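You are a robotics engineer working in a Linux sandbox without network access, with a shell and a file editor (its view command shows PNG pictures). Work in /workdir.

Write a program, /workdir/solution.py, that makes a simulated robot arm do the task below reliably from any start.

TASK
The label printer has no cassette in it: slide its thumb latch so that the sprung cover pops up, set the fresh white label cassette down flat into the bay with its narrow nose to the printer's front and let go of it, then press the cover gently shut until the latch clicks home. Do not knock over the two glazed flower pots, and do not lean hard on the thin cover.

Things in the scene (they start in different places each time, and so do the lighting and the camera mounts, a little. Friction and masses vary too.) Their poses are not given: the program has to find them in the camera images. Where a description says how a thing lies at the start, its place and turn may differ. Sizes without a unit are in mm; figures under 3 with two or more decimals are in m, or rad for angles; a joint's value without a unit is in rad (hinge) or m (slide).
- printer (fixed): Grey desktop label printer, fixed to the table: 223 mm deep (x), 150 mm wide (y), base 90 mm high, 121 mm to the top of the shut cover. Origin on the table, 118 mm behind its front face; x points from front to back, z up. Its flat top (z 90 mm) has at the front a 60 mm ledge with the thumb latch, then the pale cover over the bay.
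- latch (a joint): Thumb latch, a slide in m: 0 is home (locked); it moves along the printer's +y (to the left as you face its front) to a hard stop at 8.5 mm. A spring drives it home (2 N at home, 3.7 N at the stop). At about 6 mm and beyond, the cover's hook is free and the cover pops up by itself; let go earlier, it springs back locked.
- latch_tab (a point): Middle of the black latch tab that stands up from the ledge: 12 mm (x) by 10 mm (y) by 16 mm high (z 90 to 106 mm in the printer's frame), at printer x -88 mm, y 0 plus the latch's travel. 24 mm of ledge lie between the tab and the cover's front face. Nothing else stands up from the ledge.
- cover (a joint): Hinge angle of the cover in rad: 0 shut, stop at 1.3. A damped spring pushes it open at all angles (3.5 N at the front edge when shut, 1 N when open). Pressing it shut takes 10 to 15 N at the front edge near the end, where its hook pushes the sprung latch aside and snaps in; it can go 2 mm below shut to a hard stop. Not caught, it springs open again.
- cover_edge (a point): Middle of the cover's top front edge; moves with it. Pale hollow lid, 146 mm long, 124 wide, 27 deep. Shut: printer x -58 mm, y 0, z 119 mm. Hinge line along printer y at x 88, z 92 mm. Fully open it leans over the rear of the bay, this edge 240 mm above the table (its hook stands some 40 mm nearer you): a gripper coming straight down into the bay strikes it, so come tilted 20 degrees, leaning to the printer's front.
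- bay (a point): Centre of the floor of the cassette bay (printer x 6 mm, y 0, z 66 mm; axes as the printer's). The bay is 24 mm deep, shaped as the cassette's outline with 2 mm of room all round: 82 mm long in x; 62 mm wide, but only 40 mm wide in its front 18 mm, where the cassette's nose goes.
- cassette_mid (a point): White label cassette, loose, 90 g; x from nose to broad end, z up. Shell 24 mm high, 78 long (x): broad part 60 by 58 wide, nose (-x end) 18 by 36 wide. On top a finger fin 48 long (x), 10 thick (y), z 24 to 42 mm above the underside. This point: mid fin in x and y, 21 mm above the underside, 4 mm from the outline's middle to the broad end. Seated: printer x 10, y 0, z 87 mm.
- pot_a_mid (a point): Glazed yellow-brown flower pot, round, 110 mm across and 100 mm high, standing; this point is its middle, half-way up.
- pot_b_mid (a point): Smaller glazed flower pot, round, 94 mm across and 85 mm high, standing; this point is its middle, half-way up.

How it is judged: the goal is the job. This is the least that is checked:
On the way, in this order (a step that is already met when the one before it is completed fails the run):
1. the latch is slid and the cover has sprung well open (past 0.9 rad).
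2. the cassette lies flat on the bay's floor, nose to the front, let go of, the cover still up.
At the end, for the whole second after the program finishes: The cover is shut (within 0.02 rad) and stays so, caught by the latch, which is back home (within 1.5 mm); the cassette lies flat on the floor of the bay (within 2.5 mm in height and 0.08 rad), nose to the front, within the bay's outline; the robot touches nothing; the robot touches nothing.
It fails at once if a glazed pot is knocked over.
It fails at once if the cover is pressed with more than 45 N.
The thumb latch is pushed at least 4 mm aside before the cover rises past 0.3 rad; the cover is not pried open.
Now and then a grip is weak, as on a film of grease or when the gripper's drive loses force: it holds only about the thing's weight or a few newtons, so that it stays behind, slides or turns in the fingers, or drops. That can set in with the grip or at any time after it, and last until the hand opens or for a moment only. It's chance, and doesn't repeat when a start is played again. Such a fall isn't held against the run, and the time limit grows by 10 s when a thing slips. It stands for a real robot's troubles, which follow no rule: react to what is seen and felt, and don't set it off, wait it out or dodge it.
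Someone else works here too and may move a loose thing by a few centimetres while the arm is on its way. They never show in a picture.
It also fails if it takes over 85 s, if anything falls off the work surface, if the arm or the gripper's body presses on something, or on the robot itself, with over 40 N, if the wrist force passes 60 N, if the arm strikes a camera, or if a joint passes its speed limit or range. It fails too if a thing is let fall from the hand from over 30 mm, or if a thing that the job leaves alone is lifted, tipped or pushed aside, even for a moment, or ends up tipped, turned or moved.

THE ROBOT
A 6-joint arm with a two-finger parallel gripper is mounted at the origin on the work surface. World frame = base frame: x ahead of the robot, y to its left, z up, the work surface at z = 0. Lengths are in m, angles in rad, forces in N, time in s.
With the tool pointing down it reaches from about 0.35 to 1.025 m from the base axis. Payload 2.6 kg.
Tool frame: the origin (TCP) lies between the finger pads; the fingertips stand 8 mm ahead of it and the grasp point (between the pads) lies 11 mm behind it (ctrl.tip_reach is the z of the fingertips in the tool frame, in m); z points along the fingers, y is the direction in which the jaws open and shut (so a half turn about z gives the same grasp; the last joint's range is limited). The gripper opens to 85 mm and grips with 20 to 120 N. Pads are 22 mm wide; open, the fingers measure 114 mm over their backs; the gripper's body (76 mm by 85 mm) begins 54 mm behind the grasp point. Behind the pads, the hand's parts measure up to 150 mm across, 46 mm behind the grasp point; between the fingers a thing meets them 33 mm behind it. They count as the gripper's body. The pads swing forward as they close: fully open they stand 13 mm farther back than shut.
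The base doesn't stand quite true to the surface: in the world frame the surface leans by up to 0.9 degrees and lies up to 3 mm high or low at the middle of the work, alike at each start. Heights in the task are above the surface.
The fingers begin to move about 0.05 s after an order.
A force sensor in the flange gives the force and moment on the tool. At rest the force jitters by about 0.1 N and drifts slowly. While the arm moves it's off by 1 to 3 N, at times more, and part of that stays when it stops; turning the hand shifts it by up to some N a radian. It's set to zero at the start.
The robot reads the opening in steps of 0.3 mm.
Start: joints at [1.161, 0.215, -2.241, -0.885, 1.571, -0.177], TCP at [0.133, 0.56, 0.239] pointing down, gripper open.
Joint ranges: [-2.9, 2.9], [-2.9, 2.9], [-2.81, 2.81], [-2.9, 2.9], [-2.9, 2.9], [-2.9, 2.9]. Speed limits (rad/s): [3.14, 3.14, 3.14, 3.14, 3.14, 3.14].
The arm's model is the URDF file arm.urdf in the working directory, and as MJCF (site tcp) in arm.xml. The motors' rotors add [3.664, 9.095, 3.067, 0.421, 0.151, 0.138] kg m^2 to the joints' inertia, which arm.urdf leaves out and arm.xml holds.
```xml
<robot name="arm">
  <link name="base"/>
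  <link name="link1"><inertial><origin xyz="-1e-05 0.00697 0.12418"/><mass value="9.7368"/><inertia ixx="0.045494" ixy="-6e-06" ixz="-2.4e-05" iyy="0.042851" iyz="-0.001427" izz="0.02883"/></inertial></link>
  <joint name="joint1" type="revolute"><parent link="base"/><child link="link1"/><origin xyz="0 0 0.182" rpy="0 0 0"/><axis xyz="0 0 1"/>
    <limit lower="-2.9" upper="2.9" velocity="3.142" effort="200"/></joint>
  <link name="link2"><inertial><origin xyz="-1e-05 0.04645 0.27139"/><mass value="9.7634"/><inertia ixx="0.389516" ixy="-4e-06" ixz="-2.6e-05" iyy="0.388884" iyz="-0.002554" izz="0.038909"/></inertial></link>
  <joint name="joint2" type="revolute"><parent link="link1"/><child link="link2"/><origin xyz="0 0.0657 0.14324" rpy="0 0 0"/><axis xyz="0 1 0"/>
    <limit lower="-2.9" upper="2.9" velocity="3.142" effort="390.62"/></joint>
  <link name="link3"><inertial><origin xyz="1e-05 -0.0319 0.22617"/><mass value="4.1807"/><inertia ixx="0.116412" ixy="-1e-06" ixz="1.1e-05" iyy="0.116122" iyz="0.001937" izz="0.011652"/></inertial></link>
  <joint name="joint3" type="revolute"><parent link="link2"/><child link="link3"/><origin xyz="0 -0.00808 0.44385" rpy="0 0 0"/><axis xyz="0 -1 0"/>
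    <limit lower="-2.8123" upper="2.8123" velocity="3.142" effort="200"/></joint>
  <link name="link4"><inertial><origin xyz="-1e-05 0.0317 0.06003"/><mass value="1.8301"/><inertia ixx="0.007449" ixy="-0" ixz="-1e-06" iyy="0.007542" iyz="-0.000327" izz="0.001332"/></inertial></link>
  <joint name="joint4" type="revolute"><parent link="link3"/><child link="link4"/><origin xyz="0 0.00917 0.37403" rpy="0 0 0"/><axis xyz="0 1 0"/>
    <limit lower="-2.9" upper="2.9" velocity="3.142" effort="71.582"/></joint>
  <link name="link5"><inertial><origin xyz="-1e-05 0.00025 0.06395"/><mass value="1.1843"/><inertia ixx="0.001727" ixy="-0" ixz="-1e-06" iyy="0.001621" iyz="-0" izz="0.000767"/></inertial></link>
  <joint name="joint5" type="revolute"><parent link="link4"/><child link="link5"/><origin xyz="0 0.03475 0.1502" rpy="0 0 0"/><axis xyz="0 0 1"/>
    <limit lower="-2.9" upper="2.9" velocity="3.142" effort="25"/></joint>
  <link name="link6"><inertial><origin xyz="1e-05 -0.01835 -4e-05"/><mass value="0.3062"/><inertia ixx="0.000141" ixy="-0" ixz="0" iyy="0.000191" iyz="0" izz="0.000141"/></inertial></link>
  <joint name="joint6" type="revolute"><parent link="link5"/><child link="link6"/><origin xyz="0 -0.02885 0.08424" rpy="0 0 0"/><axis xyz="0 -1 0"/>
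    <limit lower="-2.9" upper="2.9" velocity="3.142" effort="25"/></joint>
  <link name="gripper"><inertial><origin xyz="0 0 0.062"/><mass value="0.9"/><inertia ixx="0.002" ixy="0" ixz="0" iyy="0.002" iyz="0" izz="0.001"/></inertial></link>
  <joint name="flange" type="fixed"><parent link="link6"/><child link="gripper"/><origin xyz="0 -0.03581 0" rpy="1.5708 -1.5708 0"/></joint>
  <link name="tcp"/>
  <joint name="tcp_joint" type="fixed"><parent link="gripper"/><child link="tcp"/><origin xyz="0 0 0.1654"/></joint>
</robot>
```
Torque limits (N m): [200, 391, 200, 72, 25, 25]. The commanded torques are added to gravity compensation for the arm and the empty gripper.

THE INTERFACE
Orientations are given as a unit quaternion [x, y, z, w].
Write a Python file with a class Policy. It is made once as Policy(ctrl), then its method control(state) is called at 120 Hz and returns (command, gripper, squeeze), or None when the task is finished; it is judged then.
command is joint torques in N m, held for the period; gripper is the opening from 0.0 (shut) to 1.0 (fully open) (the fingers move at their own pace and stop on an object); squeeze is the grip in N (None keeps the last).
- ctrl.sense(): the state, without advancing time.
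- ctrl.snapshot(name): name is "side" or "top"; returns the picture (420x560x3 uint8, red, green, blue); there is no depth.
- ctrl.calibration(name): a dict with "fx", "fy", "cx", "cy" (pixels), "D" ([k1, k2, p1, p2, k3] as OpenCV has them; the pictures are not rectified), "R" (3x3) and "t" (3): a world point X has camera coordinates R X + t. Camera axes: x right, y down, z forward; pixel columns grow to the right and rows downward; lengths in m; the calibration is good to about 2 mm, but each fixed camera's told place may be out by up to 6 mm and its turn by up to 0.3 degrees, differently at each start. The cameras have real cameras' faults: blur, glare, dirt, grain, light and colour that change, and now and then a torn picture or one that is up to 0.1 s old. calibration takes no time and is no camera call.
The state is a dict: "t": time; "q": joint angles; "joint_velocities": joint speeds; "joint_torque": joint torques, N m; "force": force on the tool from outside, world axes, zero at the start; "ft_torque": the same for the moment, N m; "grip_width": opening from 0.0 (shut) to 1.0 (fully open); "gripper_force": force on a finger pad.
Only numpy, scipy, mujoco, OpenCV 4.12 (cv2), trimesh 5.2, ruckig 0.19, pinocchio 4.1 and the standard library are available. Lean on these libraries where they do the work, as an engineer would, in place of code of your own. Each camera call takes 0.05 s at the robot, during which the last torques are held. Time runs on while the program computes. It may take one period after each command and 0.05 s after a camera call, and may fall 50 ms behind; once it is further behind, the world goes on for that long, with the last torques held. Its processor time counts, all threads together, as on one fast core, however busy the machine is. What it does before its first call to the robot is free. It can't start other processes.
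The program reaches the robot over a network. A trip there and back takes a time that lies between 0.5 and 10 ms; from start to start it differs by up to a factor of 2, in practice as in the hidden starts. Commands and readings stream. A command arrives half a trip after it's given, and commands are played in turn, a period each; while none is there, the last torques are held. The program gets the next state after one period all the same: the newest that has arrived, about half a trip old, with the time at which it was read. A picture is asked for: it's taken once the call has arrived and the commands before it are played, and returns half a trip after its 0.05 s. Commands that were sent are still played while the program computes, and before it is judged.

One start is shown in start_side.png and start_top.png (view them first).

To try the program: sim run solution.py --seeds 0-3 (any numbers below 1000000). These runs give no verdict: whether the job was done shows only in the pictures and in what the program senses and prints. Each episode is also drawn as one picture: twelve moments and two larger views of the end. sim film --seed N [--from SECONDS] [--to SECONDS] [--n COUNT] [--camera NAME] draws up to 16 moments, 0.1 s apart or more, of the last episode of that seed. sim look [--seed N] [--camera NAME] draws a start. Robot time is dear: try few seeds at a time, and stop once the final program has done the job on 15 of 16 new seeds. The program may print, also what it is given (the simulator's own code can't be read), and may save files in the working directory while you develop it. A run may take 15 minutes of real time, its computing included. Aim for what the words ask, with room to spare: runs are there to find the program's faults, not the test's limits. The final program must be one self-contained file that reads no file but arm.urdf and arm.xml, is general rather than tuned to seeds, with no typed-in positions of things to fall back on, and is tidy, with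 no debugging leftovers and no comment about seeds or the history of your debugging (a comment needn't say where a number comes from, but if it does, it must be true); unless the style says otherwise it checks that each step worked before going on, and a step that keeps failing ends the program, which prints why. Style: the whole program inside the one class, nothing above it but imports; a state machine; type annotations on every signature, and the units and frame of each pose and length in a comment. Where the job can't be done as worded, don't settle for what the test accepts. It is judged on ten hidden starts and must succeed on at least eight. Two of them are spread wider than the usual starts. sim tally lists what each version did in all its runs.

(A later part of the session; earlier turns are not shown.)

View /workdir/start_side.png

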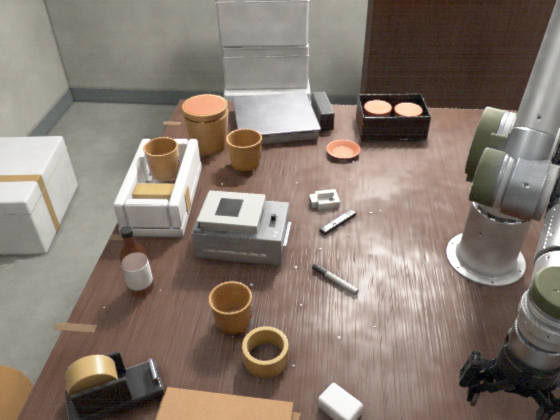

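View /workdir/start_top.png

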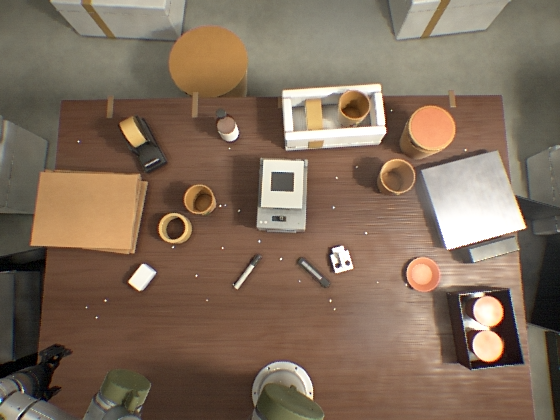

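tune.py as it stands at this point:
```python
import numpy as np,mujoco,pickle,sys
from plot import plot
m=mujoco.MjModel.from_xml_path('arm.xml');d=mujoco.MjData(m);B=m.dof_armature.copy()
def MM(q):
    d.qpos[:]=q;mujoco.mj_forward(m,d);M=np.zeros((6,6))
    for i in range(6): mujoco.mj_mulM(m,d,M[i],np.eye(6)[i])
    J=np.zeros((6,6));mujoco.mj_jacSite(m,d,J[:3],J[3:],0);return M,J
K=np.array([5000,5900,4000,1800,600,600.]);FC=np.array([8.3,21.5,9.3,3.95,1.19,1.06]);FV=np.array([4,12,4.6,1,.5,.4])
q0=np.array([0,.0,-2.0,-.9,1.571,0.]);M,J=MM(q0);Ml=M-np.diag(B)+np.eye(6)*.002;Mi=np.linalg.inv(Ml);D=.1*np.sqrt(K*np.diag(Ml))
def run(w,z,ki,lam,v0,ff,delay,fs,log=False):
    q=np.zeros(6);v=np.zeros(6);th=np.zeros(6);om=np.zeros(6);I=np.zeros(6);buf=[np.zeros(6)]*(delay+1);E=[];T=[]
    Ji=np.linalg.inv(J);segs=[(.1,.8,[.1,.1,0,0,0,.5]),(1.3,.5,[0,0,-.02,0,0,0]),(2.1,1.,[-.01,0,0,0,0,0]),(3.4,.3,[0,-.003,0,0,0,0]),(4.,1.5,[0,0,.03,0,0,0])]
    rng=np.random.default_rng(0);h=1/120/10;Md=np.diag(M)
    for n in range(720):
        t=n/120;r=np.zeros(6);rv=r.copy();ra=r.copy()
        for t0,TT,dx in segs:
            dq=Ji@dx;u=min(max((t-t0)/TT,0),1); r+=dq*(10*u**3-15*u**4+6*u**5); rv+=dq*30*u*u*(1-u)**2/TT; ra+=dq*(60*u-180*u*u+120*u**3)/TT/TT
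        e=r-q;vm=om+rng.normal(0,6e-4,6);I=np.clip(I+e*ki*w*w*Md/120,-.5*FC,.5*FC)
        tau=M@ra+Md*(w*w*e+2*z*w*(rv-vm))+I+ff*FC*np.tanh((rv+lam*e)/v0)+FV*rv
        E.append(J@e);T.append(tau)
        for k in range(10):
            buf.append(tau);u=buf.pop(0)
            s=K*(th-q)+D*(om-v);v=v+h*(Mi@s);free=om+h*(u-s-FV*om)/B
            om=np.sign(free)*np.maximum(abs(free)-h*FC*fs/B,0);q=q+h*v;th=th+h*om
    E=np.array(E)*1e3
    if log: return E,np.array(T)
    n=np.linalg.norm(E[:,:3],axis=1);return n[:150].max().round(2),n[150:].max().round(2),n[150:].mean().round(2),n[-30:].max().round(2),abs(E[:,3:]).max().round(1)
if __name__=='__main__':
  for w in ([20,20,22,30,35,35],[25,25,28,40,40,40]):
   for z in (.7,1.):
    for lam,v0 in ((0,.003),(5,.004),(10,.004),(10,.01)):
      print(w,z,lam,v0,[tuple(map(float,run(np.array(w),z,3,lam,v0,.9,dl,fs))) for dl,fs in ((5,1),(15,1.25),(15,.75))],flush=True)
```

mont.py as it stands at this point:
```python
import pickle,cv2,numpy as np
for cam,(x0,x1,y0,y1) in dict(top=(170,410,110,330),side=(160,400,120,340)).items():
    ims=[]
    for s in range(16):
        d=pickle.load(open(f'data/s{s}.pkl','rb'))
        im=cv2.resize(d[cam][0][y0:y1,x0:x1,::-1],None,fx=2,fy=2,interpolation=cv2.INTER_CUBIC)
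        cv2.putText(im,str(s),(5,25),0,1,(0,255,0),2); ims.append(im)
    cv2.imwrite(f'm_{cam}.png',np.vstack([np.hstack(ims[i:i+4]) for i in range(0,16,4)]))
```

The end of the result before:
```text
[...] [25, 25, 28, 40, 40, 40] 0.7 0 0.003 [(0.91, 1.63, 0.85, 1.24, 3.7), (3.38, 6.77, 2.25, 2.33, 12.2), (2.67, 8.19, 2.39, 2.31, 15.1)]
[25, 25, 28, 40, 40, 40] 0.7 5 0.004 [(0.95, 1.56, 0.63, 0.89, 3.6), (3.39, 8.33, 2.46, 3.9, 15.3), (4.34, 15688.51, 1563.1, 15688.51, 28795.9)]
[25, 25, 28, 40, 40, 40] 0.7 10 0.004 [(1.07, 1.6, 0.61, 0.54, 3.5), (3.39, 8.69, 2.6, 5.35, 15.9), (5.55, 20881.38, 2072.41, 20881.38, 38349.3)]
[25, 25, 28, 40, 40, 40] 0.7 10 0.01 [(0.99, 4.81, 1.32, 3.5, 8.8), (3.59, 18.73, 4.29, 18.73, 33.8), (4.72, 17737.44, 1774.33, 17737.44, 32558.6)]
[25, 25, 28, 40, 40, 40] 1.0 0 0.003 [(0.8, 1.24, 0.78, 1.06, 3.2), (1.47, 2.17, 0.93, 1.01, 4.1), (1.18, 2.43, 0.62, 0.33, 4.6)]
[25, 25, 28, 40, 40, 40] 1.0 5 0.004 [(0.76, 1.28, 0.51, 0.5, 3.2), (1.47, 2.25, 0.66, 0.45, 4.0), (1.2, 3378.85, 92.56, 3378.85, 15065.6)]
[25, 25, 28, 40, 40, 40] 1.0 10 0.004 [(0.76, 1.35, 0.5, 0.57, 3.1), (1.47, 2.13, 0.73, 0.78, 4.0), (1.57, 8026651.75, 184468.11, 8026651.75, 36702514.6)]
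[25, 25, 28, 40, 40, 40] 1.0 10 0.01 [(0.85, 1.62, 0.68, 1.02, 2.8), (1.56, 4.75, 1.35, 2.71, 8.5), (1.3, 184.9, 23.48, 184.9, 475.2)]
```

```bash
cd /workdir; cat > tune2.py <<'E'
from tune import *
from multiprocessing import Pool
def f(a):
    w,z,ki,lam,v0,ff=a
    r=np.array([run(np.array(w),z,ki,lam,v0,ff,dl,fs) for dl,fs in ((5,1),(15,1.2),(15,.8),(20,1.))])
    return r[:,2].mean()+.3*r[:,1].mean(),a,r[:,1:4].tolist()
import itertools
A=list(itertools.product(([18,18,20,26,30,30],[21,20,22,32,32,32]),(.9,1.2),(1,4,8),(2,5,10),(.0007,.002),(.85,1.)))
with Pool(4) as p: R=sorted(p.map(f,A))
for r in R[:14]: print(r)
print(np.diag(M))
a=R[0][1];E,T=run(np.array(a[0]),*a[1:],10,1.1,True);plot(np.arange(720)/120,[('e',E[:,:3]),('r',E[:,3:]),('t',T[:,:3]),('t',T[:,3:])])
E
OMP_NUM_THREADS=1 python tune2.py
```

View /workdir/z.png

```text
(np.float64(0.73225), ([18, 18, 20, 26, 30, 30], 1.2, 4, 10, 0.0007, 0.85), [[1.14, 0.3, 0.13], [2.0, 0.48, 0.19], [1.13, 0.18, 0.11], [1.36, 0.28, 0.09]])
(np.float64(0.7645), ([18, 18, 20, 26, 30, 30], 1.2, 8, 10, 0.0007, 0.85), [[1.36, 0.27, 0.1], [2.07, 0.38, 0.08], [1.3, 0.19, 0.09], [1.63, 0.31, 0.13]])
(np.float64(0.7649999999999999), ([21, 20, 22, 32, 32, 32], 0.9, 4, 10, 0.0007, 0.85), [[1.38, 0.25, 0.11], [2.12, 0.39, 0.12], [1.43, 0.26, 0.1], [1.37, 0.27, 0.03]])
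(np.float64(0.76925), ([21, 20, 22, 32, 32, 32], 0.9, 4, 5, 0.0007, 0.85), [[1.44, 0.31, 0.14], [2.1, 0.45, 0.2], [1.08, 0.21, 0.1], [1.37, 0.31, 0.04]])
(np.float64(0.7999999999999999), ([18, 18, 20, 26, 30, 30], 0.9, 4, 10, 0.0007, 0.85), [[1.4, 0.3, 0.12], [2.3, 0.45, 0.14], [1.47, 0.2, 0.11], [1.43, 0.27, 0.11]])
(np.float64(0.8052499999999999), ([18, 18, 20, 26, 30, 30], 1.2, 8, 5, 0.0007, 0.85), [[1.45, 0.33, 0.12], [2.03, 0.43, 0.11], [1.29, 0.23, 0.1], [1.6, 0.32, 0.18]])
(np.float64(0.8055000000000001), ([18, 18, 20, 26, 30, 30], 1.2, 4, 5, 0.0007, 0.85), [[1.27, 0.38, 0.16], [2.03, 0.55, 0.17], [1.17, 0.23, 0.15], [1.37, 0.31, 0.06]])
(np.float64(0.8180000000000001), ([18, 18, 20, 26, 30, 30], 1.2, 4, 2, 0.0007, 1.0), [[1.07, 0.36, 0.22], [1.88, 0.57, 0.26], [1.44, 0.34, 0.13], [1.25, 0.31, 0.25]])
(np.float64(0.8300000000000001), ([18, 18, 20, 26, 30, 30], 1.2, 1, 5, 0.002, 1.0), [[0.69, 0.27, 0.33], [1.66, 0.89, 0.58], [1.45, 0.47, 0.37], [1.1, 0.22, 0.2]])
(np.float64(0.83775), ([21, 20, 22, 32, 32, 32], 0.9, 8, 5, 0.0007, 0.85), [[1.62, 0.27, 0.11], [2.08, 0.33, 0.12], [1.44, 0.28, 0.08], [1.93, 0.35, 0.05]])
(np.float64(0.83925), ([18, 18, 20, 26, 30, 30], 1.2, 4, 5, 0.002, 1.0), [[1.05, 0.38, 0.32], [1.87, 0.6, 0.35], [1.49, 0.39, 0.25], [1.28, 0.28, 0.17]])
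(np.float64(0.8414999999999999), ([21, 20, 22, 32, 32, 32], 0.9, 8, 10, 0.0007, 0.85), [[1.51, 0.23, 0.09], [2.12, 0.3, 0.08], [1.56, 0.38, 0.1], [1.93, 0.32, 0.12]])
(np.float64(0.84575), ([18, 18, 20, 26, 30, 30], 1.2, 1, 2, 0.0007, 1.0), [[0.69, 0.26, 0.26], [1.6, 0.86, 0.51], [1.48, 0.59, 0.62], [1.04, 0.23, 0.15]])
(np.float64(0.8472500000000001), ([18, 18, 20, 26, 30, 30], 0.9, 8, 10, 0.0007, 0.85), [[1.58, 0.27, 0.1], [2.22, 0.41, 0.1], [1.77, 0.26, 0.09], [1.56, 0.31, 0.1]])
[ 5.22822124 12.53915915  4.51974835  0.57472749  0.16902872  0.139191  ]
```

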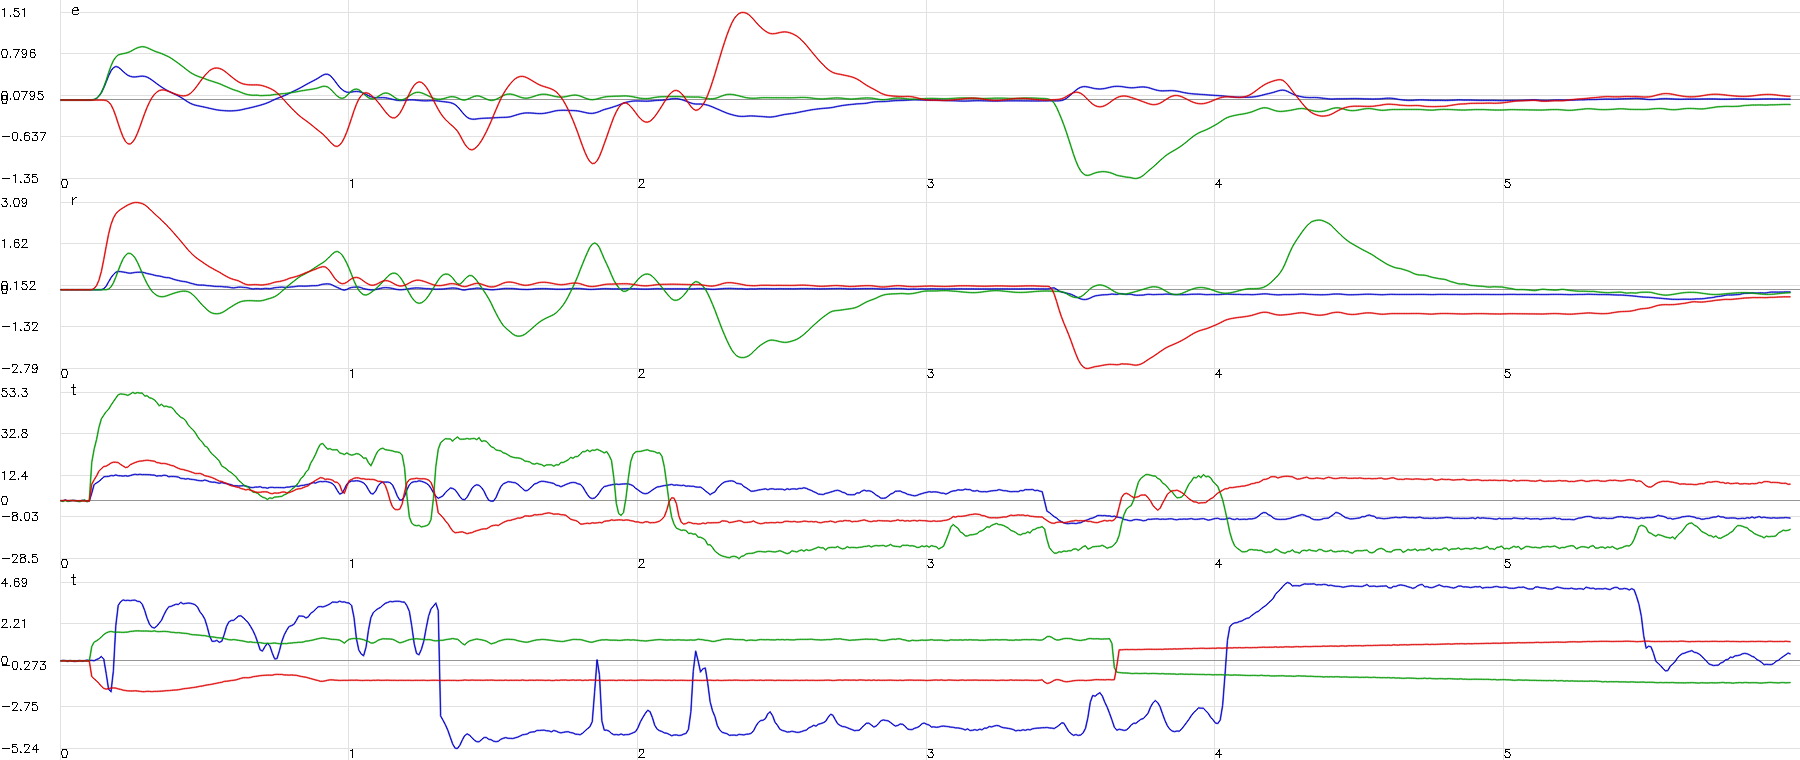

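```bash
cd /workdir; python - <<'E'
s=open('tune.py').read()
s=s.replace("I=np.clip(I+e*ki*w*w*Md/120,-.5*FC,.5*FC)","sg=np.tanh((rv+lam*e)/v0);Fh=np.clip(Fh+sg*e*ff*w*w*Md/120*np.tanh(abs(rv)/.003),.6*FC,1.4*FC);I=np.clip(I*(1-2/120)+e*ki*w*w*Md/120,-.3*FC,.3*FC)").replace("ff*FC*np.tanh((rv+lam*e)/v0)","Fh*sg").replace("rng=np","Fh=.9*FC;rng=np")
open('tune.py','w').write(s)
s=open('tune2.py').read()
s=s.replace("(.9,1.2),(1,4,8),(2,5,10),(.0007,.002),(.85,1.)","(1.1,),(0,2,5),(2,5,10),(.0007,.002),(2,5,10)")
open('tune2.py','w').write(s)
E
OMP_NUM_THREADS=1 python tune2.py
```

```text
(np.float64(0.5467500000000001), ([21, 20, 22, 32, 32, 32], 1.1, 0, 5, 0.0007, 2), [[0.81, 0.2, 0.11], [1.1, 0.28, 0.13], [1.07, 0.17, 0.11], [1.41, 0.22, 0.2]])
(np.float64(0.55225), ([18, 18, 20, 26, 30, 30], 1.1, 2, 10, 0.0007, 2), [[0.89, 0.18, 0.12], [1.17, 0.28, 0.1], [1.13, 0.18, 0.15], [1.34, 0.21, 0.13]])
(np.float64(0.5527500000000001), ([18, 18, 20, 26, 30, 30], 1.1, 0, 10, 0.0007, 2), [[0.74, 0.17, 0.11], [1.28, 0.34, 0.12], [1.25, 0.16, 0.13], [1.2, 0.2, 0.08]])
(np.float64(0.55825), ([21, 20, 22, 32, 32, 32], 1.1, 2, 5, 0.0007, 2), [[0.92, 0.21, 0.16], [1.19, 0.26, 0.14], [1.07, 0.16, 0.11], [1.53, 0.19, 0.22]])
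(np.float64(0.568), ([18, 18, 20, 26, 30, 30], 1.1, 2, 5, 0.0007, 2), [[0.87, 0.24, 0.17], [1.15, 0.31, 0.14], [0.97, 0.18, 0.14], [1.35, 0.24, 0.16]])
(np.float64(0.571), ([21, 20, 22, 32, 32, 32], 1.1, 0, 10, 0.002, 2), [[0.82, 0.23, 0.24], [1.12, 0.32, 0.23], [1.08, 0.2, 0.22], [1.46, 0.19, 0.08]])
(np.float64(0.57175), ([18, 18, 20, 26, 30, 30], 1.1, 5, 10, 0.0007, 2), [[1.04, 0.17, 0.11], [1.28, 0.23, 0.08], [1.15, 0.18, 0.11], [1.52, 0.21, 0.12]])
(np.float64(0.5742499999999999), ([18, 18, 20, 26, 30, 30], 1.1, 0, 5, 0.0007, 2), [[0.77, 0.22, 0.12], [1.28, 0.36, 0.13], [1.12, 0.18, 0.14], [1.22, 0.22, 0.08]])
(np.float64(0.58175), ([21, 20, 22, 32, 32, 32], 1.1, 0, 10, 0.0007, 2), [[0.82, 0.16, 0.11], [1.1, 0.26, 0.11], [1.87, 0.17, 0.1], [1.4, 0.18, 0.17]])
(np.float64(0.58775), ([21, 20, 22, 32, 32, 32], 1.1, 0, 5, 0.0007, 5), [[0.96, 0.17, 0.11], [1.34, 0.19, 0.11], [1.19, 0.19, 0.11], [1.68, 0.25, 0.18]])
(np.float64(0.5882499999999999), ([18, 18, 20, 26, 30, 30], 1.1, 0, 10, 0.0007, 5), [[0.9, 0.16, 0.1], [1.58, 0.2, 0.11], [1.47, 0.18, 0.1], [1.46, 0.19, 0.06]])
(np.float64(0.5895), ([18, 18, 20, 26, 30, 30], 1.1, 2, 10, 0.0007, 5), [[1.06, 0.17, 0.1], [1.51, 0.21, 0.12], [1.23, 0.18, 0.1], [1.56, 0.19, 0.05]])
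(np.float64(0.59025), ([21, 20, 22, 32, 32, 32], 1.1, 2, 10, 0.002, 2), [[0.93, 0.24, 0.27], [1.19, 0.31, 0.25], [1.08, 0.21, 0.22], [1.57, 0.17, 0.07]])
(np.float64(0.5914999999999999), ([21, 20, 22, 32, 32, 32], 1.1, 0, 2, 0.0007, 2), [[0.84, 0.22, 0.12], [1.09, 0.37, 0.14], [1.08, 0.2, 0.12], [1.41, 0.25, 0.21]])
[ 5.22822124 12.53915915  4.51974835  0.57472749  0.16902872  0.139191  ]
```

```bash
cd /workdir; cat > head.py <<'E'
from collections import Counter, deque
from dataclasses import dataclass
from itertools import product
from typing import Any, Callable, Generator, Optional, Sequence

import cv2
import mujoco
import numpy as np
from scipy.spatial.transform import Rotation


class Policy:
    """Opens the label printer, seats the cassette and shuts the cover.

    The printer is found by fitting edge models to both cameras and is then located exactly by
    touch, which also corrects the cameras. Each state of the machine is a generator that yields
    once per control period and returns the name of the next state.

    Units are m, rad, N and s throughout. Frames:
      world     the robot's base.
      printer   origin on the table, x from front to back, z up.
      cover     origin on the hinge line, axes as the printer's when shut.
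      cassette  origin in the middle of the outline's underside, x from nose to broad end, z up.
      hand      origin at the TCP, y along the jaws' travel, z from the fingertips to the wrist.
    A "frame" is a 4x4 transform into the world. A "pose" is (x, y, z, yaw, pitch, roll), in the
    world unless another frame is named.
    """

    Steps = Generator[None, None, Any]
    Box = tuple[np.ndarray, np.ndarray]  # frame of its centre (world), half sizes (m)

    @dataclass
    class Shape:
        """A thing's model, all in m in the thing's own frame."""
        edges: np.ndarray    # a row per sample: point, tangent, way to the darker side, weight
        solids: list         # boxes (x0, x1, half width, z0, z1)
        plan: list           # seen from above: (polygon, brightness), painted in turn
        plan_height: float   # z of the plane in which the plan lies

    class Camera:
        """A pinhole view with its latest picture, freed of distortion."""

        def __init__(self, calibration: dict) -> None:
            c = calibration
            lens = np.array([[c["fx"], 0, c["cx"]], [0, c["fy"], c["cy"]], [0, 0, 1]])
            rotation, shift = np.array(c["R"]), np.array(c["t"])
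            self.matrix = lens @ np.c_[rotation, shift]  # world (m) to homogeneous pixels
            self.place = -rotation.T @ shift             # m, world
            self.maps = cv2.initUndistortRectifyMap(
                lens, np.array(c["D"], float), None, lens, (560, 420), cv2.CV_32FC1)
            self.grey = self.slope = np.empty(0)

        def develop(self, pictures: list) -> None:
            """Merges pictures by their median, against grain and tears, and finds the edges."""
            mix = np.float32([0.2, 0.5, 0.3])
            greys = [picture.astype(np.float32) @ mix for picture in pictures]
            grey = np.median([g * (greys[0].mean() / g.mean()) for g in greys], axis=0)
            self.grey = cv2.remap(grey, *self.maps, cv2.INTER_CUBIC)
            slope = np.dstack([cv2.Scharr(self.grey, -1, *d, scale=1 / 32) for d in ((1, 0), (0, 1))])
            level = np.sqrt(cv2.GaussianBlur((slope ** 2).sum(2), (0, 0), 6) + 4.0)
            self.slope = slope / level[..., None]  # in units of the local contrast

        def project(self, frames: np.ndarray, points: np.ndarray) -> np.ndarray:
            """Pixels (..., 2, n) of points (n, 3; m) that are given in frames (..., 4, 4)."""
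            rays = (self.matrix @ frames) @ np.c_[points, np.ones(len(points))].T
            return rays[..., :2, :] / rays[..., 2:, :]

        def align(self, seen: np.ndarray, true: np.ndarray, point: np.ndarray) -> None:
            """Shifts the view so that a point (m) of the frame `true` falls where it was seen."""
            shift = self.project(seen, point[None]) - self.project(true, point[None])
            self.matrix[:2] += shift * self.matrix[2]

E
cat > vis.py <<'E'
    # ------------------------------------------------------------------ geometry

    @staticmethod
    def _frame(pose: Sequence) -> np.ndarray:
        """Transform(s) of pose(s); left-out trailing angles are zero."""
        pose = np.asarray(pose, float)
        angles = np.zeros(pose.shape[:-1] + (3,))
        angles[..., :pose.shape[-1] - 3] = pose[..., 3:]
        frame = np.zeros(pose.shape[:-1] + (4, 4))
        frame[..., :3, :3] = Rotation.from_euler("ZYX", angles).as_matrix()
        frame[..., :3, 3], frame[..., 3, 3] = pose[..., :3], 1.0
        return frame

    @staticmethod
    def _pose(frame: np.ndarray) -> np.ndarray:
        """Pose of a transform, its yaw within half a turn of its bearing from the origin."""
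        yaw, pitch, roll = Rotation.from_matrix(frame[:3, :3]).as_euler("ZYX")
        bearing = np.arctan2(frame[1, 3], frame[0, 3])
        return np.r_[frame[:3, 3], bearing + (yaw - bearing + np.pi) % (2 * np.pi) - np.pi, pitch, roll]

    @staticmethod
    def _rectangle(x0: float, x1: float, y0: float, y1: float) -> np.ndarray:
        return np.array([[x0, y0], [x1, y0], [x1, y1], [x0, y1]])

    @staticmethod
    def _circle(x: float, y: float, radius: float, corners: int) -> np.ndarray:
        turn = np.linspace(0, 2 * np.pi, corners, endpoint=False)
        return np.c_[x + radius * np.cos(turn), y + radius * np.sin(turn)]

    @staticmethod
    def _outline(polygon: np.ndarray, z: float, spacing: float, weight: float) -> np.ndarray:
        """Edge samples, `spacing` m apart, of an anticlockwise polygon (m) at height z (m).

        The weight is positive if the polygon is brighter than its surround, else negative.
        """
        rows = []
        for a, b in zip(polygon, np.roll(polygon, -1, axis=0)):
            length = np.linalg.norm(b - a)
            along, count = (b - a) / length, max(1, round(length / spacing))
            darker = np.sign(weight) * np.array([along[1], -along[0]])
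            rows += [[*(a + (b - a) * (i + 0.5) / count), z, *along, 0, *darker, 0, abs(weight)]
                     for i in range(count)]
        return np.array(rows)

    def _build_shapes(self) -> None:
        """Models of the things; m, each in its own frame."""
        rectangle, outline = self._rectangle, self._outline
        base, slot = rectangle(-0.118, 0.105, -0.075, 0.075), rectangle(-0.096, -0.080, -0.016, 0.026)
        lid, window = rectangle(-0.146, 0.0, -0.062, 0.062), rectangle(-0.096, -0.036, -0.035, 0.035)
        self.cover_shape = self.Shape(
            np.vstack([outline(lid, 0.027, 0.008, 1), outline(lid, 0.0, 0.008, 0.5),
                       outline(window, 0.028, 0.006, -1)]),
            [(-0.146, 0.0, 0.062, 0.0, 0.027)], [], 0.0)
        lid, window = lid + self.HINGE[:2], window + self.HINGE[:2]
        self.printer_shape = self.Shape(
            np.vstack([outline(lid, 0.119, 0.008, 1), outline(window, 0.120, 0.006, -1),
                       outline(base, self.DECK, 0.010, 0.7), outline(slot, self.DECK, 0.008, -0.7)]),
            [self.BASE_SOLID, (-0.058, 0.088, 0.062, 0.092, 0.119)],
            [(base, 0.5), (lid, 1.0), (window, 0.1)], 0.119)
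        shell = np.array([[-39, -18], [-21, -18], [-21, -29], [39, -29],
                          [39, 29], [-21, 29], [-21, 18], [-39, 18]]) / 1000
        reels = [self._circle(0.018, y, 0.008, 14) for y in (-0.0165, 0.0165)]
        self.cassette_shape = self.Shape(
            np.vstack([outline(shell, self.SHELL, 0.004, 1), outline(shell, 0.0, 0.004, 0.6),
                       outline(rectangle(-0.020, 0.028, -0.005, 0.005), 0.042, 0.005, 0.5),
                       *[outline(reel, self.SHELL, 0.004, -2.5) for reel in reels]]),
            [(-0.021, 0.039, 0.029, 0.0, 0.024), (-0.039, -0.021, 0.018, 0.0, 0.024),
             (-0.020, 0.028, 0.005, 0.024, 0.042)],
            [(shell, 1.0), *[(reel, 0.0) for reel in reels]], self.SHELL)
        self.pot_shapes = []
        for radius, height in self.POTS:
            rim, mouth = self._circle(0, 0, radius, 40), self._circle(0, 0, radius - 0.006, 40)
            self.pot_shapes.append(self.Shape(
                np.vstack([outline(rim, height, 0.01, 1), outline(mouth, height, 0.01, -0.5)]),
                [], [(rim, 1.0), (mouth, 0.6)], height))

    def _boxes(self, frame: np.ndarray, solids: Sequence) -> list[Box]:
        return [(frame @ self._frame([(x0 + x1) / 2, 0, (z0 + z1) / 2]),
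                 np.array([(x1 - x0) / 2, half_width, (z1 - z0) / 2]))
                for x0, x1, half_width, z0, z1 in solids]

    def _cover_frame(self, angle: float) -> np.ndarray:
        return self.printer @ self._frame([*self.HINGE, 0, angle])

    def _scene_boxes(self) -> list[Box]:
        """The printer with its cover open, and the pots as octagonal prisms."""
        boxes = self._boxes(self.printer, [self.BASE_SOLID])
        boxes += self._boxes(self._cover_frame(self.COVER_OPEN), self.cover_shape.solids)
        for (frame, radius, height), turn in product(self.pots, np.arange(4) * np.pi / 4):
            boxes += self._boxes(frame @ self._frame([0, 0, 0, turn]),
                                 [(-radius, radius, 0.41 * radius, 0.0, height)])
        return boxes

    def _robot_boxes(self, q: np.ndarray, opening: float) -> list[Box]:
        """The hand, its jaws `opening` m apart, then the wrist, forearm and upper arm."""
        hand, jaw = self._kinematics(q)[0], opening / 2
        boxes = self._boxes(hand, [(-0.011, 0.011, jaw + 0.015, -0.008, 0.030),
                                   (-0.019, 0.019, jaw + 0.040, 0.030, 0.075),
                                   (-0.038, 0.038, 0.043, 0.065, 0.170)])
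        for link, centre, half in self.LINK_BOXES:
            body, frame = self.data.body(link), np.eye(4)
            frame[:3, :3] = body.xmat.reshape(3, 3)
            frame[:3, 3] = body.xpos + frame[:3, :3] @ centre
            boxes.append((frame, np.array(half)))
        return boxes

    @staticmethod
    def _clearance(movers: list[Box], obstacles: list[Box]) -> float:
        """Least distance (m) from a lattice of points in the movers to the obstacles."""
        lattice = np.array(list(product(np.linspace(-1, 1, 5), repeat=3)))
        points = np.vstack([lattice * half @ frame[:3, :3].T + frame[:3, 3] for frame, half in movers])
        gaps = np.array([np.abs((points - frame[:3, 3]) @ frame[:3, :3]) - half
                         for frame, half in obstacles])
        return float((np.linalg.norm(np.maximum(gaps, 0), axis=2) + np.minimum(gaps.max(2), 0)).min())

    # ------------------------------------------------------------------ vision

    def _visible(self, camera: Camera, shape: Shape, frame: np.ndarray, others: list[Box]) -> np.ndarray:
        """Which edge samples are in the picture and hidden by neither the thing nor the others."""
        points = shape.edges[:, :3] @ frame[:3, :3].T + frame[:3, 3]
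        pixels = camera.project(frame, shape.edges[:, :3]).T
        seen = np.all((pixels > 2) & (pixels < np.array([557, 417])), axis=1)
        for box, half in self._boxes(frame, shape.solids) + others:
            start = (points - box[:3, 3]) @ box[:3, :3]
            ray = (camera.place - points) @ box[:3, :3] + 1e-12
            near, far = (-half + 3e-4 - start) / ray, (half - 3e-4 - start) / ray
            enter, leave = np.minimum(near, far).max(1), np.maximum(near, far).min(1)
            seen &= (enter > leave) | (leave < 0)
        return seen

    def _match(self, camera: Camera, edges: np.ndarray, frames: np.ndarray) -> np.ndarray:
        """For each frame, the weighted sum of the contrast across the edges, bright to dark."""
        points, count = edges[:, :3], len(edges)
        both = camera.project(frames, np.vstack([points, points + 0.002 * edges[:, 3:6]]))
        pixels, along = both[..., :count], both[..., count:] - both[..., :count]
        along /= np.hypot(along[:, :1], along[:, 1:])
        darker = camera.project(frames[0], points + 0.002 * edges[:, 6:9]) - pixels[0]
        side = np.sign(darker[0] * along[0, 1] - darker[1] * along[0, 0])
        pixels = pixels.astype(np.float32)
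        slope = cv2.remap(camera.slope, pixels[:, 0], pixels[:, 1], cv2.INTER_LINEAR)
        return (slope[..., 1] * along[:, 0] - slope[..., 0] * along[:, 1]) @ (side * edges[:, 9])

    def _fit(self, shape: Shape, frame: np.ndarray, spread: Sequence, cameras: Sequence,
             others: list[Box], rounds: int = 9) -> tuple[np.ndarray, float]:
        """Refines a frame by cross-entropy search; returns it with its mean edge contrast.

        `spread` is the doubt in each part of the pose (m and rad, in the thing's own frame).
        """
        spread, score = np.array(spread, float), 0.0
        for step in range(rounds):
            if step % 3 == 0:
                views = [(c, shape.edges[self._visible(c, shape, frame, others)]) for c in cameras]
                weight = max(sum(e[:, 9].sum() for _, e in views), 0.25 * shape.edges[:, 9].sum())
            moves = self.random.normal(size=(240 if step == 0 else 80, len(spread))) * spread
            moves[0] = 0
            frames = frame @ self._frame(moves)
            scores = sum((self._match(c, e, frames) for c, e in views if len(e)), np.zeros(len(moves)))
            best = np.argsort(-scores)[:2 if step == 0 else 8]
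            frame, score = frame @ self._frame(moves[best].mean(0)), scores[best[0]] / weight
            if step == 0:
                frame = frames[best[0]]
            spread *= 0.65
        return frame, float(score)

    def _candidates(self, shape: Shape, level: float, area: Sequence, pixel: float,
                    turns: int, count: int) -> list[np.ndarray]:
        """Frames, on the plane z = level, at which the top picture is most like the thing's plan.

        `area` is (x0, x1, y0, y1); it, `level` and the size of a `pixel` are in m, in the world.
        """
        reach = int(np.linalg.norm(shape.plan[0][0], axis=1).max() / pixel) + 3
        corner = np.array([area[0], area[2]]) - reach * pixel
        size = (int((area[1] - area[0]) / pixel) + 2 * reach + 1,
                int((area[3] - area[2]) / pixel) + 2 * reach + 1)
        plane = np.array([[pixel, 0, corner[0]], [0, pixel, corner[1]],
                          [0, 0, level + shape.plan_height], [0, 0, 1]])
        top = self.cameras["top"]
        flat = cv2.warpPerspective(top.grey, top.matrix @ plane, size, borderMode=cv2.BORDER_REPLICATE,
                                   flags=cv2.INTER_LINEAR | cv2.WARP_INVERSE_MAP)
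        yaws, likeness = np.arange(turns) * 2 * np.pi / turns, []
        for turn in self._frame(np.c_[np.zeros((turns, 3)), yaws])[:, :2, :2]:
            stencil = np.zeros((4 * (2 * reach + 1),) * 2, np.float32)
            for polygon, brightness in shape.plan:
                corners = 4 * (polygon @ turn.T / pixel + reach) + 1.5
                cv2.fillPoly(stencil, [corners.round().astype(np.int32)], brightness)
            stencil = cv2.resize(stencil, None, fx=0.25, fy=0.25, interpolation=cv2.INTER_AREA)
            likeness.append(cv2.matchTemplate(flat, stencil, cv2.TM_CCOEFF_NORMED))
        best, best_turn, frames = np.max(likeness, axis=0), np.argmax(likeness, axis=0), []
        for _ in range(count):
            column, row = cv2.minMaxLoc(best)[3]
            frames.append(self._frame([area[0] + column * pixel, area[2] + row * pixel, level,
                                       yaws[best_turn[row, column]]]))
            cv2.circle(best, (column, row), reach // 2, -1.0, -1)
        return frames

    def _best_fit(self, shape: Shape, guesses: Sequence, spread: Sequence, cameras: Sequence,
                  others: list[Box]) -> tuple[np.ndarray, float]:
        """Fits each guess roughly and the best of them finely."""
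        fits = [self._fit(shape, guess, spread, cameras, others, rounds=3) for guess in guesses]
        frame = fits[int(np.argmax([score for _, score in fits]))][0]
        return self._fit(shape, frame, 0.5 * np.array(spread), cameras, others)

    def _find_printer(self) -> float:
        """Fits the shut printer in each camera and makes them agree; returns the top view's score."""
        top, side, shape = self.cameras["top"], self.cameras["side"], self.printer_shape
        guesses = self._candidates(shape, 0.0, self.WORK_AREA, 0.006, 48, 3)
        from_top, score = self._best_fit(shape, guesses, [0.004, 0.004, 0, 0.04], [top], [])
        from_side, side_score = self._best_fit(shape, [from_top] * 3, [0.008, 0.010, 0, 0.01], [side], [])
        gap = self._pose(np.linalg.inv(from_top) @ from_side)
        self.printer = from_top @ self._frame([0.5 * gap[0], 0.3 * gap[1], 0,
                                               0.4 * np.arcsin(np.sin(gap[3]))])
        top.align(from_top, self.printer, self.LANDMARK)
        side.align(from_side, self.printer, self.LANDMARK)
        return min(score, side_score)

    def _find_pots(self) -> None:
        cameras, self.pots = list(self.cameras.values()), []
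        for shape, (radius, height) in zip(self.pot_shapes, self.POTS):
            guesses = [g for g in self._candidates(shape, self.printer[2, 3], self.WORK_AREA, 0.004, 1, 6)
                       if all(np.linalg.norm((g - pot)[:2, 3]) > radius for pot, _, _ in self.pots)]
            frame, score = self._best_fit(shape, guesses, [0.004, 0.004, 0.003], cameras, [])
            self.dbg.append(score)
            if score > self.SEEN:
                self.pots.append((frame, radius, height))

E
cat > vt.py <<'E'
import pickle,cv2,numpy as np,time,sys,glob
cv2.setNumThreads(1)
src=open('head.py').read()+'''
    HINGE=np.array([.088,0,.092]);DECK=.09;SHELL=.024;BASE_SOLID=(-.118,.105,.075,0,.09);POTS=((.055,.1),(.047,.085));COVER_OPEN=1.3
    WORK_AREA=(.25,.9,-.6,.6);LANDMARK=np.array([0,0,.11]);SEEN=.5
'''+open('vis.py').read()
exec(src)
def draw(p,cam,items,c,r=110):
    im=cv2.cvtColor(np.clip(cam.grey,0,255).astype(np.uint8),cv2.COLOR_GRAY2BGR);im=cv2.resize(im,None,fx=2,fy=2,interpolation=cv2.INTER_CUBIC)
    for sh,f in items:
        for u in cam.project(f,sh.edges[p._visible(cam,sh,f,[]),:3]).T: im[int(u[1]*2+1)%840,int(u[0]*2+1)%1120]=(0,0,255)
    return im[c[1]:c[1]+420,c[0]:c[0]+640]
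ims=[]
for s in range(16):
    d=pickle.load(open(f'data/s{s}.pkl','rb'));p=Policy();p.dbg=[];p._build_shapes();p.random=np.random.default_rng(0)
    p.cameras={k:p.Camera(d['cal'][k]) for k in('top','side')};t0=time.time()
    for k in p.cameras:p.cameras[k].develop(d[k][:3])
    t1=time.time();sc=p._find_printer();t2=time.time();p._find_pots();t3=time.time();cams=list(p.cameras.values());sh=p.cassette_shape
    gs=p._candidates(sh,0,p.WORK_AREA,.003,24,5);gs+=[g@p._frame([0,0,0,np.pi]) for g in gs[:2]];oth=p._scene_boxes()[:1]
    c,cs=p._best_fit(sh,gs,[.003,.003,.003,.08],cams,oth);t4=time.time()
    al=sorted([round(p._fit(sh,g,[.003,.003,.003,.08],cams,oth,3)[1],2) for g in gs])[::-1]
    one=[p._fit(sh,c,[.002,.002,0,.03],[k],oth) for k in cams]
    dd=[p._pose(np.linalg.inv(c)@o[0]) for o in one]
    print(s,f'pr {sc:.2f}',np.round(p.dbg,2),f'cas {cs:.2f}',al[:4],np.round(p._pose(c)[:4],3),[(np.round(x[:2]*1e3,1).tolist(),round(np.degrees(np.arcsin(np.sin(x[3]))),1).item(),round(o[1],2)) for x,o in zip(dd,one)],np.round(np.diff([t0,t1,t2,t3,t4]),2),[round(np.linalg.norm((c-q[0])[:2,3])-q[1],3).item() for q in p.pots])
    it=[(p.printer_shape,p.printer),(sh,c)]+[(p.pot_shapes[0 if q[1]>.05 else 1],q[0]) for q in p.pots]
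    ims.append(draw(p,p.cameras['top'],it,(240,180)))
cv2.imwrite('z.png',np.vstack([np.hstack(ims[i:i+3]) for i in range(3,15,3)]))
E
OMP_NUM_THREADS=1 python vt.py
```

View /workdir/z.png

```text
0 pr 1.88 [1.84 1.77] cas 1.67 [1.66, 0.49, 0.48, 0.47] [ 4.220e-01 -1.880e-01 -1.000e-03  2.091e+00] [([0.4, 0.6], -0.1, 1.85), ([-1.2, -1.3], 0.2, 1.62)] [0.04 0.06 0.04 0.08] [0.429, 0.166]
1 pr 1.92 [1.89 1.49] cas 1.61 [1.59, 0.59, 0.57, 0.5] [ 0.485 -0.252 -0.002 -0.753] [([0.2, 0.1], -0.0, 1.83), ([-0.6, -0.3], 0.1, 1.36)] [0.04 0.05 0.04 0.07] [0.503, 0.176]
2 pr 1.71 [0.36 1.03] cas 1.68 [1.67, 0.56, 0.55, 0.51] [ 0.552 -0.324 -0.001 -0.323] [([0.1, 0.1], -0.1, 1.73), ([-0.4, -0.1], -0.3, 1.63)] [0.04 0.05 0.04 0.07] [0.368]
3 pr 1.97 [0.31 0.34] cas 1.65 [1.64, 0.71, 0.68, 0.49] [ 0.439 -0.242  0.    -0.973] [([0.2, 0.2], 0.3, 1.85), ([-0.3, -0.1], -0.5, 1.44)] [0.04 0.06 0.05 0.07] []
4 pr 1.92 [1.78 1.53] cas 1.50 [1.48, 0.57, 0.47, 0.46] [ 0.509 -0.376 -0.005 -2.209] [([0.4, -0.6], 0.3, 1.73), ([-1.6, 1.0], 1.1, 1.36)] [0.03 0.06 0.05 0.07] [0.634, 0.148]
5 pr 1.52 [1.7  0.93] cas 1.53 [1.51, 0.59, 0.47, 0.43] [ 0.493  0.293  0.005 -2.119] [([-0.5, 0.3], 0.5, 1.59), ([0.2, -0.3], 0.2, 1.51)] [0.04 0.06 0.05 0.07] [0.445, 0.893]
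6 pr 1.83 [1.71 1.59] cas 1.60 [1.57, 0.76, 0.75, 0.48] [ 0.486  0.373  0.003 -0.425] [([-1.1, -0.8], 0.6, 1.69), ([0.9, 0.4], -0.1, 1.69)] [0.03 0.05 0.04 0.07] [0.177, 0.573]
7 pr 1.98 [0.36 1.88] cas 1.64 [1.65, 0.52, 0.49, 0.43] [ 0.44  -0.293 -0.003  0.305] [([0.3, -0.1], -0.4, 1.81), ([-1.0, 0.3], 0.2, 1.5)] [0.03 0.06 0.04 0.07] [0.213]
8 pr 1.90 [0.3  1.78] cas 1.73 [1.7, 0.49, 0.47, 0.4] [0.509 0.287 0.004 1.45 ] [([0.0, -0.4], -0.0, 1.72), ([0.0, 0.1], 0.1, 1.75)] [0.03 0.06 0.04 0.08] [0.584]
9 pr 1.63 [1.47 1.53] cas 1.47 [1.42, 0.54, 0.5, 0.49] [0.448 0.312 0.009 1.444] [([-0.0, -1.8], -0.9, 1.39), ([-0.1, 0.8], 0.3, 1.79)] [0.03 0.05 0.04 0.07] [0.129, 0.525]
10 pr 1.90 [1.67 1.49] cas 1.77 [1.76, 0.53, 0.48, 0.35] [ 0.409 -0.232  0.002 -0.411] [([0.2, 0.2], -0.4, 1.87), ([-0.0, -0.1], 0.2, 1.64)] [0.03 0.05 0.04 0.07] [0.601, 0.228]
11 pr 1.51 [0.38 0.38] cas 1.62 [1.57, 0.65, 0.6, 0.44] [ 0.591  0.372  0.005 -1.391] [([0.0, -0.1], 0.0, 1.51), ([-0.0, 0.3], -0.1, 1.74)] [0.03 0.05 0.04 0.07] []
12 pr 1.80 [1.8  0.86] cas 1.51 [1.49, 0.54, 0.48, 0.44] [ 0.643 -0.224 -0.006  0.368] [([-0.8, 0.0], 1.0, 1.69), ([1.5, -0.6], 0.1, 1.41)] [0.03 0.05 0.04 0.07] [0.405, 0.505]
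13 pr 1.88 [0.35 1.73] cas 1.74 [1.72, 0.51, 0.43, 0.37] [ 0.453 -0.251 -0.003  1.019] [([-0.2, 0.2], -0.3, 1.85), ([0.3, -0.4], 0.6, 1.62)] [0.04 0.05 0.04 0.07] [0.117]
14 pr 1.87 [0.28 1.03] cas 1.69 [1.67, 0.52, 0.49, 0.48] [0.477 0.394 0.007 1.731] [([0.0, 0.6], 0.3, 1.65), ([-0.2, -0.4], 0.3, 1.76)] [0.03 0.05 0.04 0.07] [0.989]
15 pr 2.04 [1.98 1.88] cas 1.66 [1.65, 0.47, 0.43, 0.42] [0.48  0.167 0.004 1.395] [([-0.0, -0.1], -0.4, 1.76), ([0.0, 0.0], 0.1, 1.55)] [0.03 0.05 0.04 0.07] [0.078, 0.418]
```

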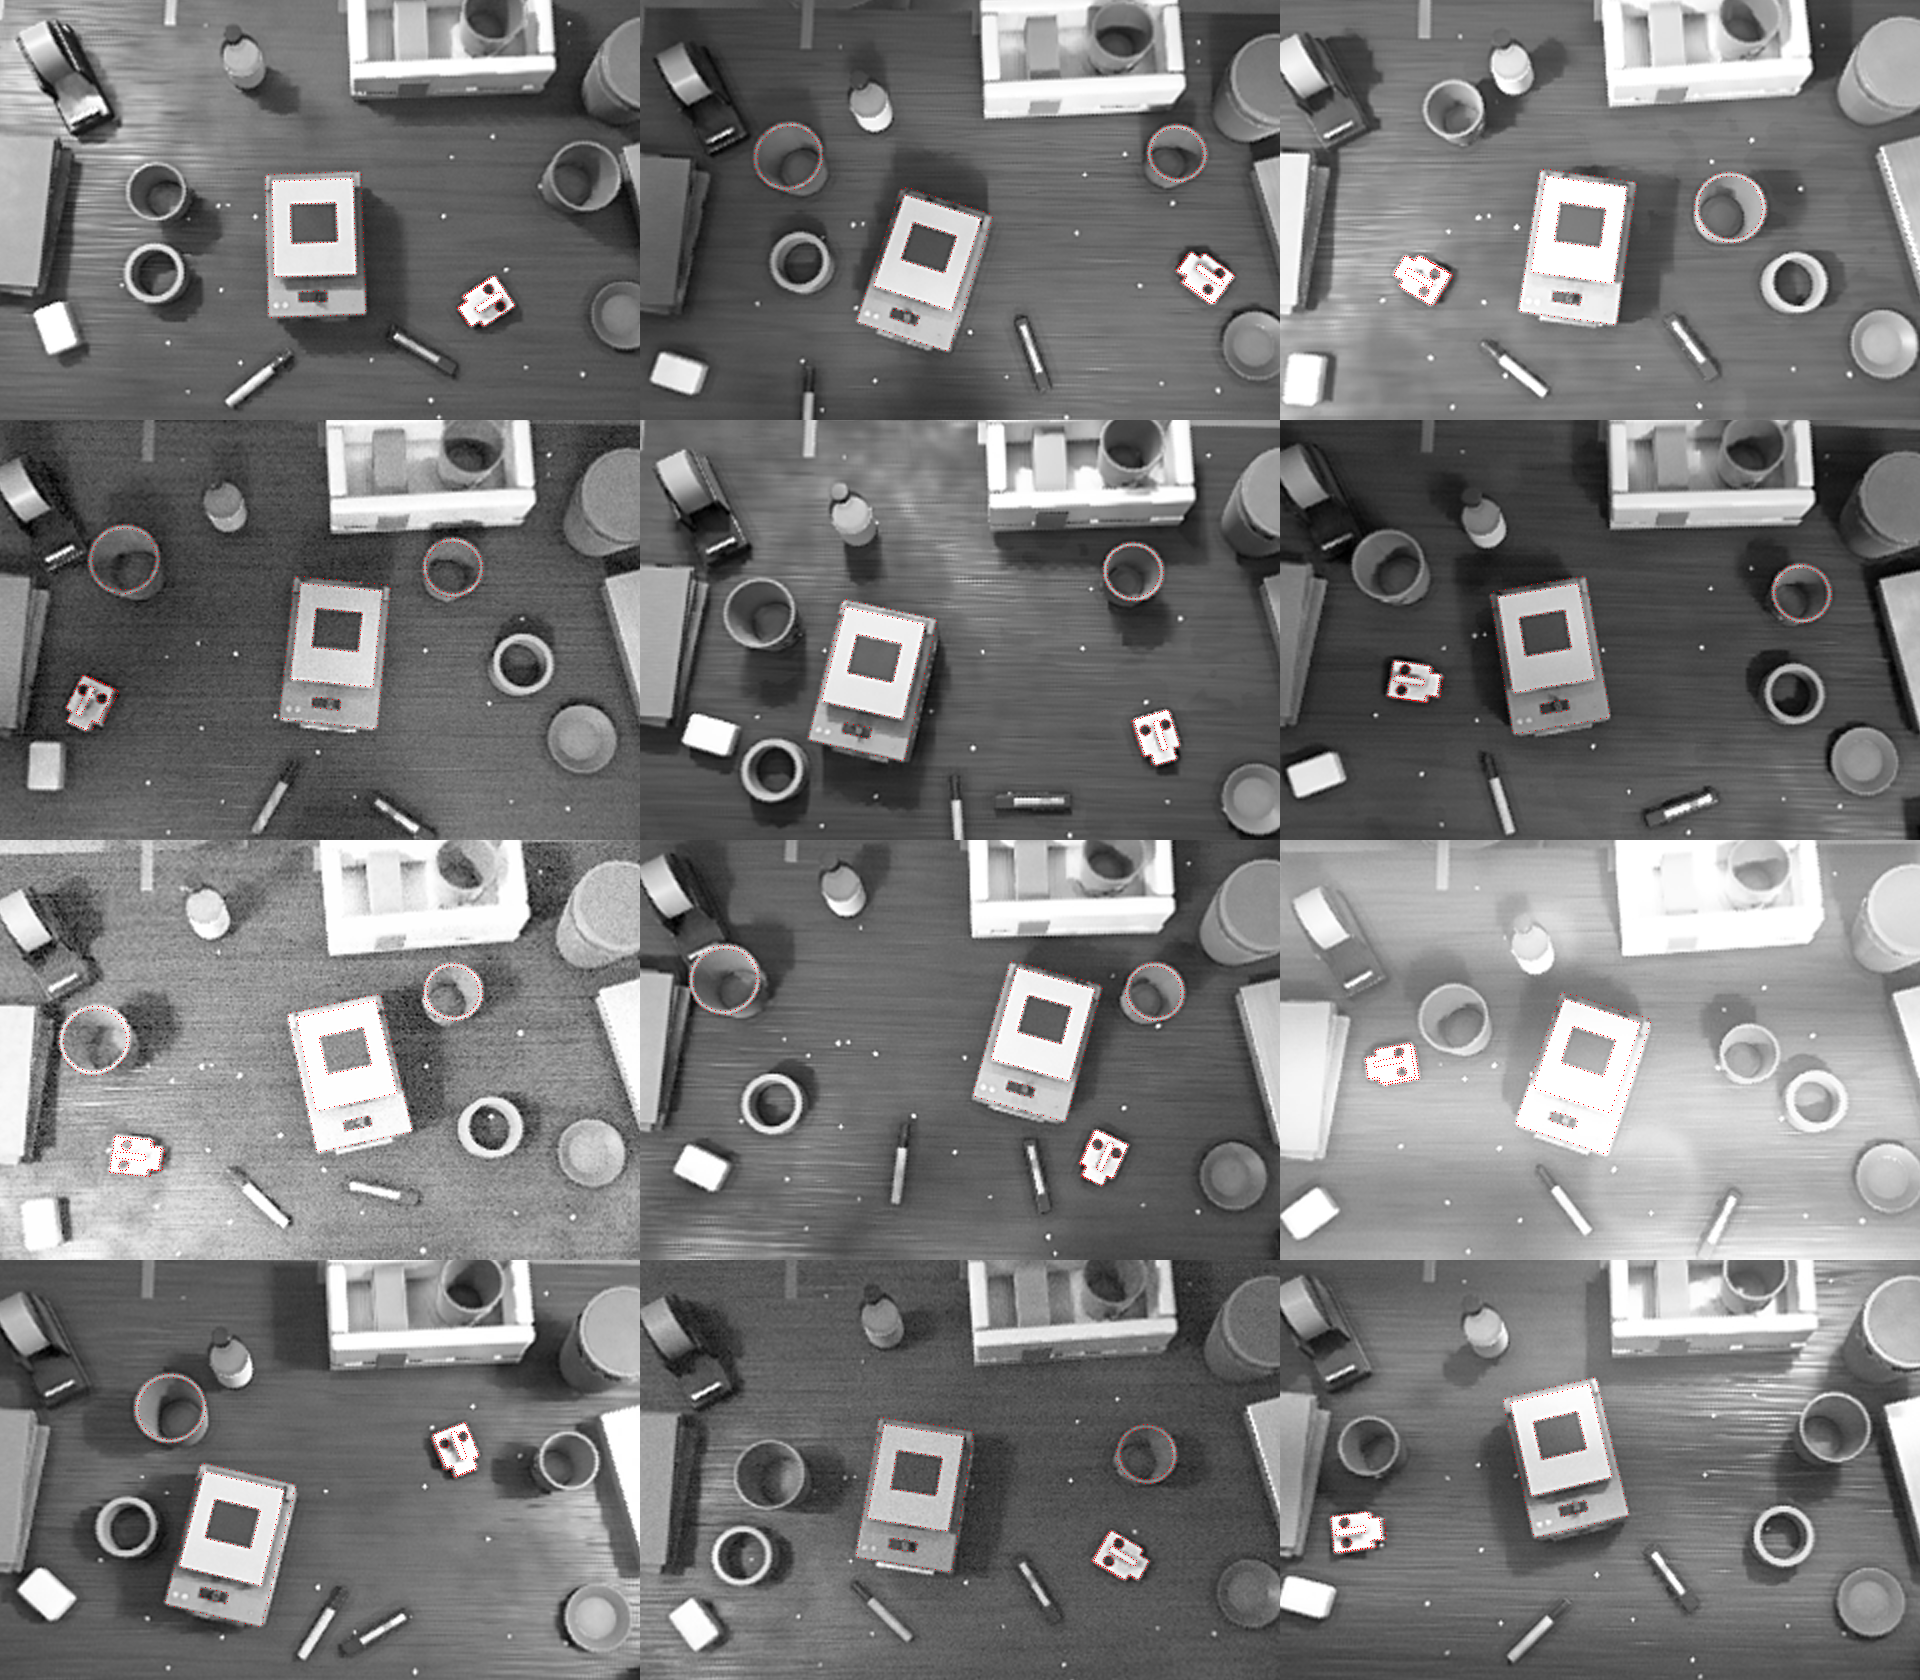

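```bash
cd /workdir; sed -i 's/(mouth, 0.6)/(mouth, 0.0)/; s/self.WORK_AREA, 0.004, 1, 6)/self.WORK_AREA, 0.003, 1, 10)/' vis.py; OMP_NUM_THREADS=1 python vt.py | awk '{print $1,$4,$5,$6,$(NF-1),$NF}'
```

```text
0 [1.84 1.77] cas [0.429, 0.166]
1 [1.89 1.49] cas [0.503, 0.176]
2 [1.87 1.46] cas [0.493, 0.066]
3 [1.55 1.78] cas [0.189, 0.505]
4 [1.78 1.53] cas [0.634, 0.148]
5 [1.7 1.73] cas [0.445, 0.221]
6 [1.71 1.59] cas [0.177, 0.573]
7 [1.9 1.88] cas [0.595, 0.213]
8 [1.83 1.78] cas [0.122, 0.583]
9 [1.47 1.53] cas [0.129, 0.525]
10 [1.67 1.49] cas [0.601, 0.228]
11 [1.81 1.62] cas [0.082, 0.542]
12 [1.8 1.06] cas [0.405, 0.119]
13 [1.79 1.73] cas [0.517, 0.117]
14 [1.6 1.71] cas [0.719, 0.087]
15 [1.97 1.88] cas [0.078, 0.418]
```

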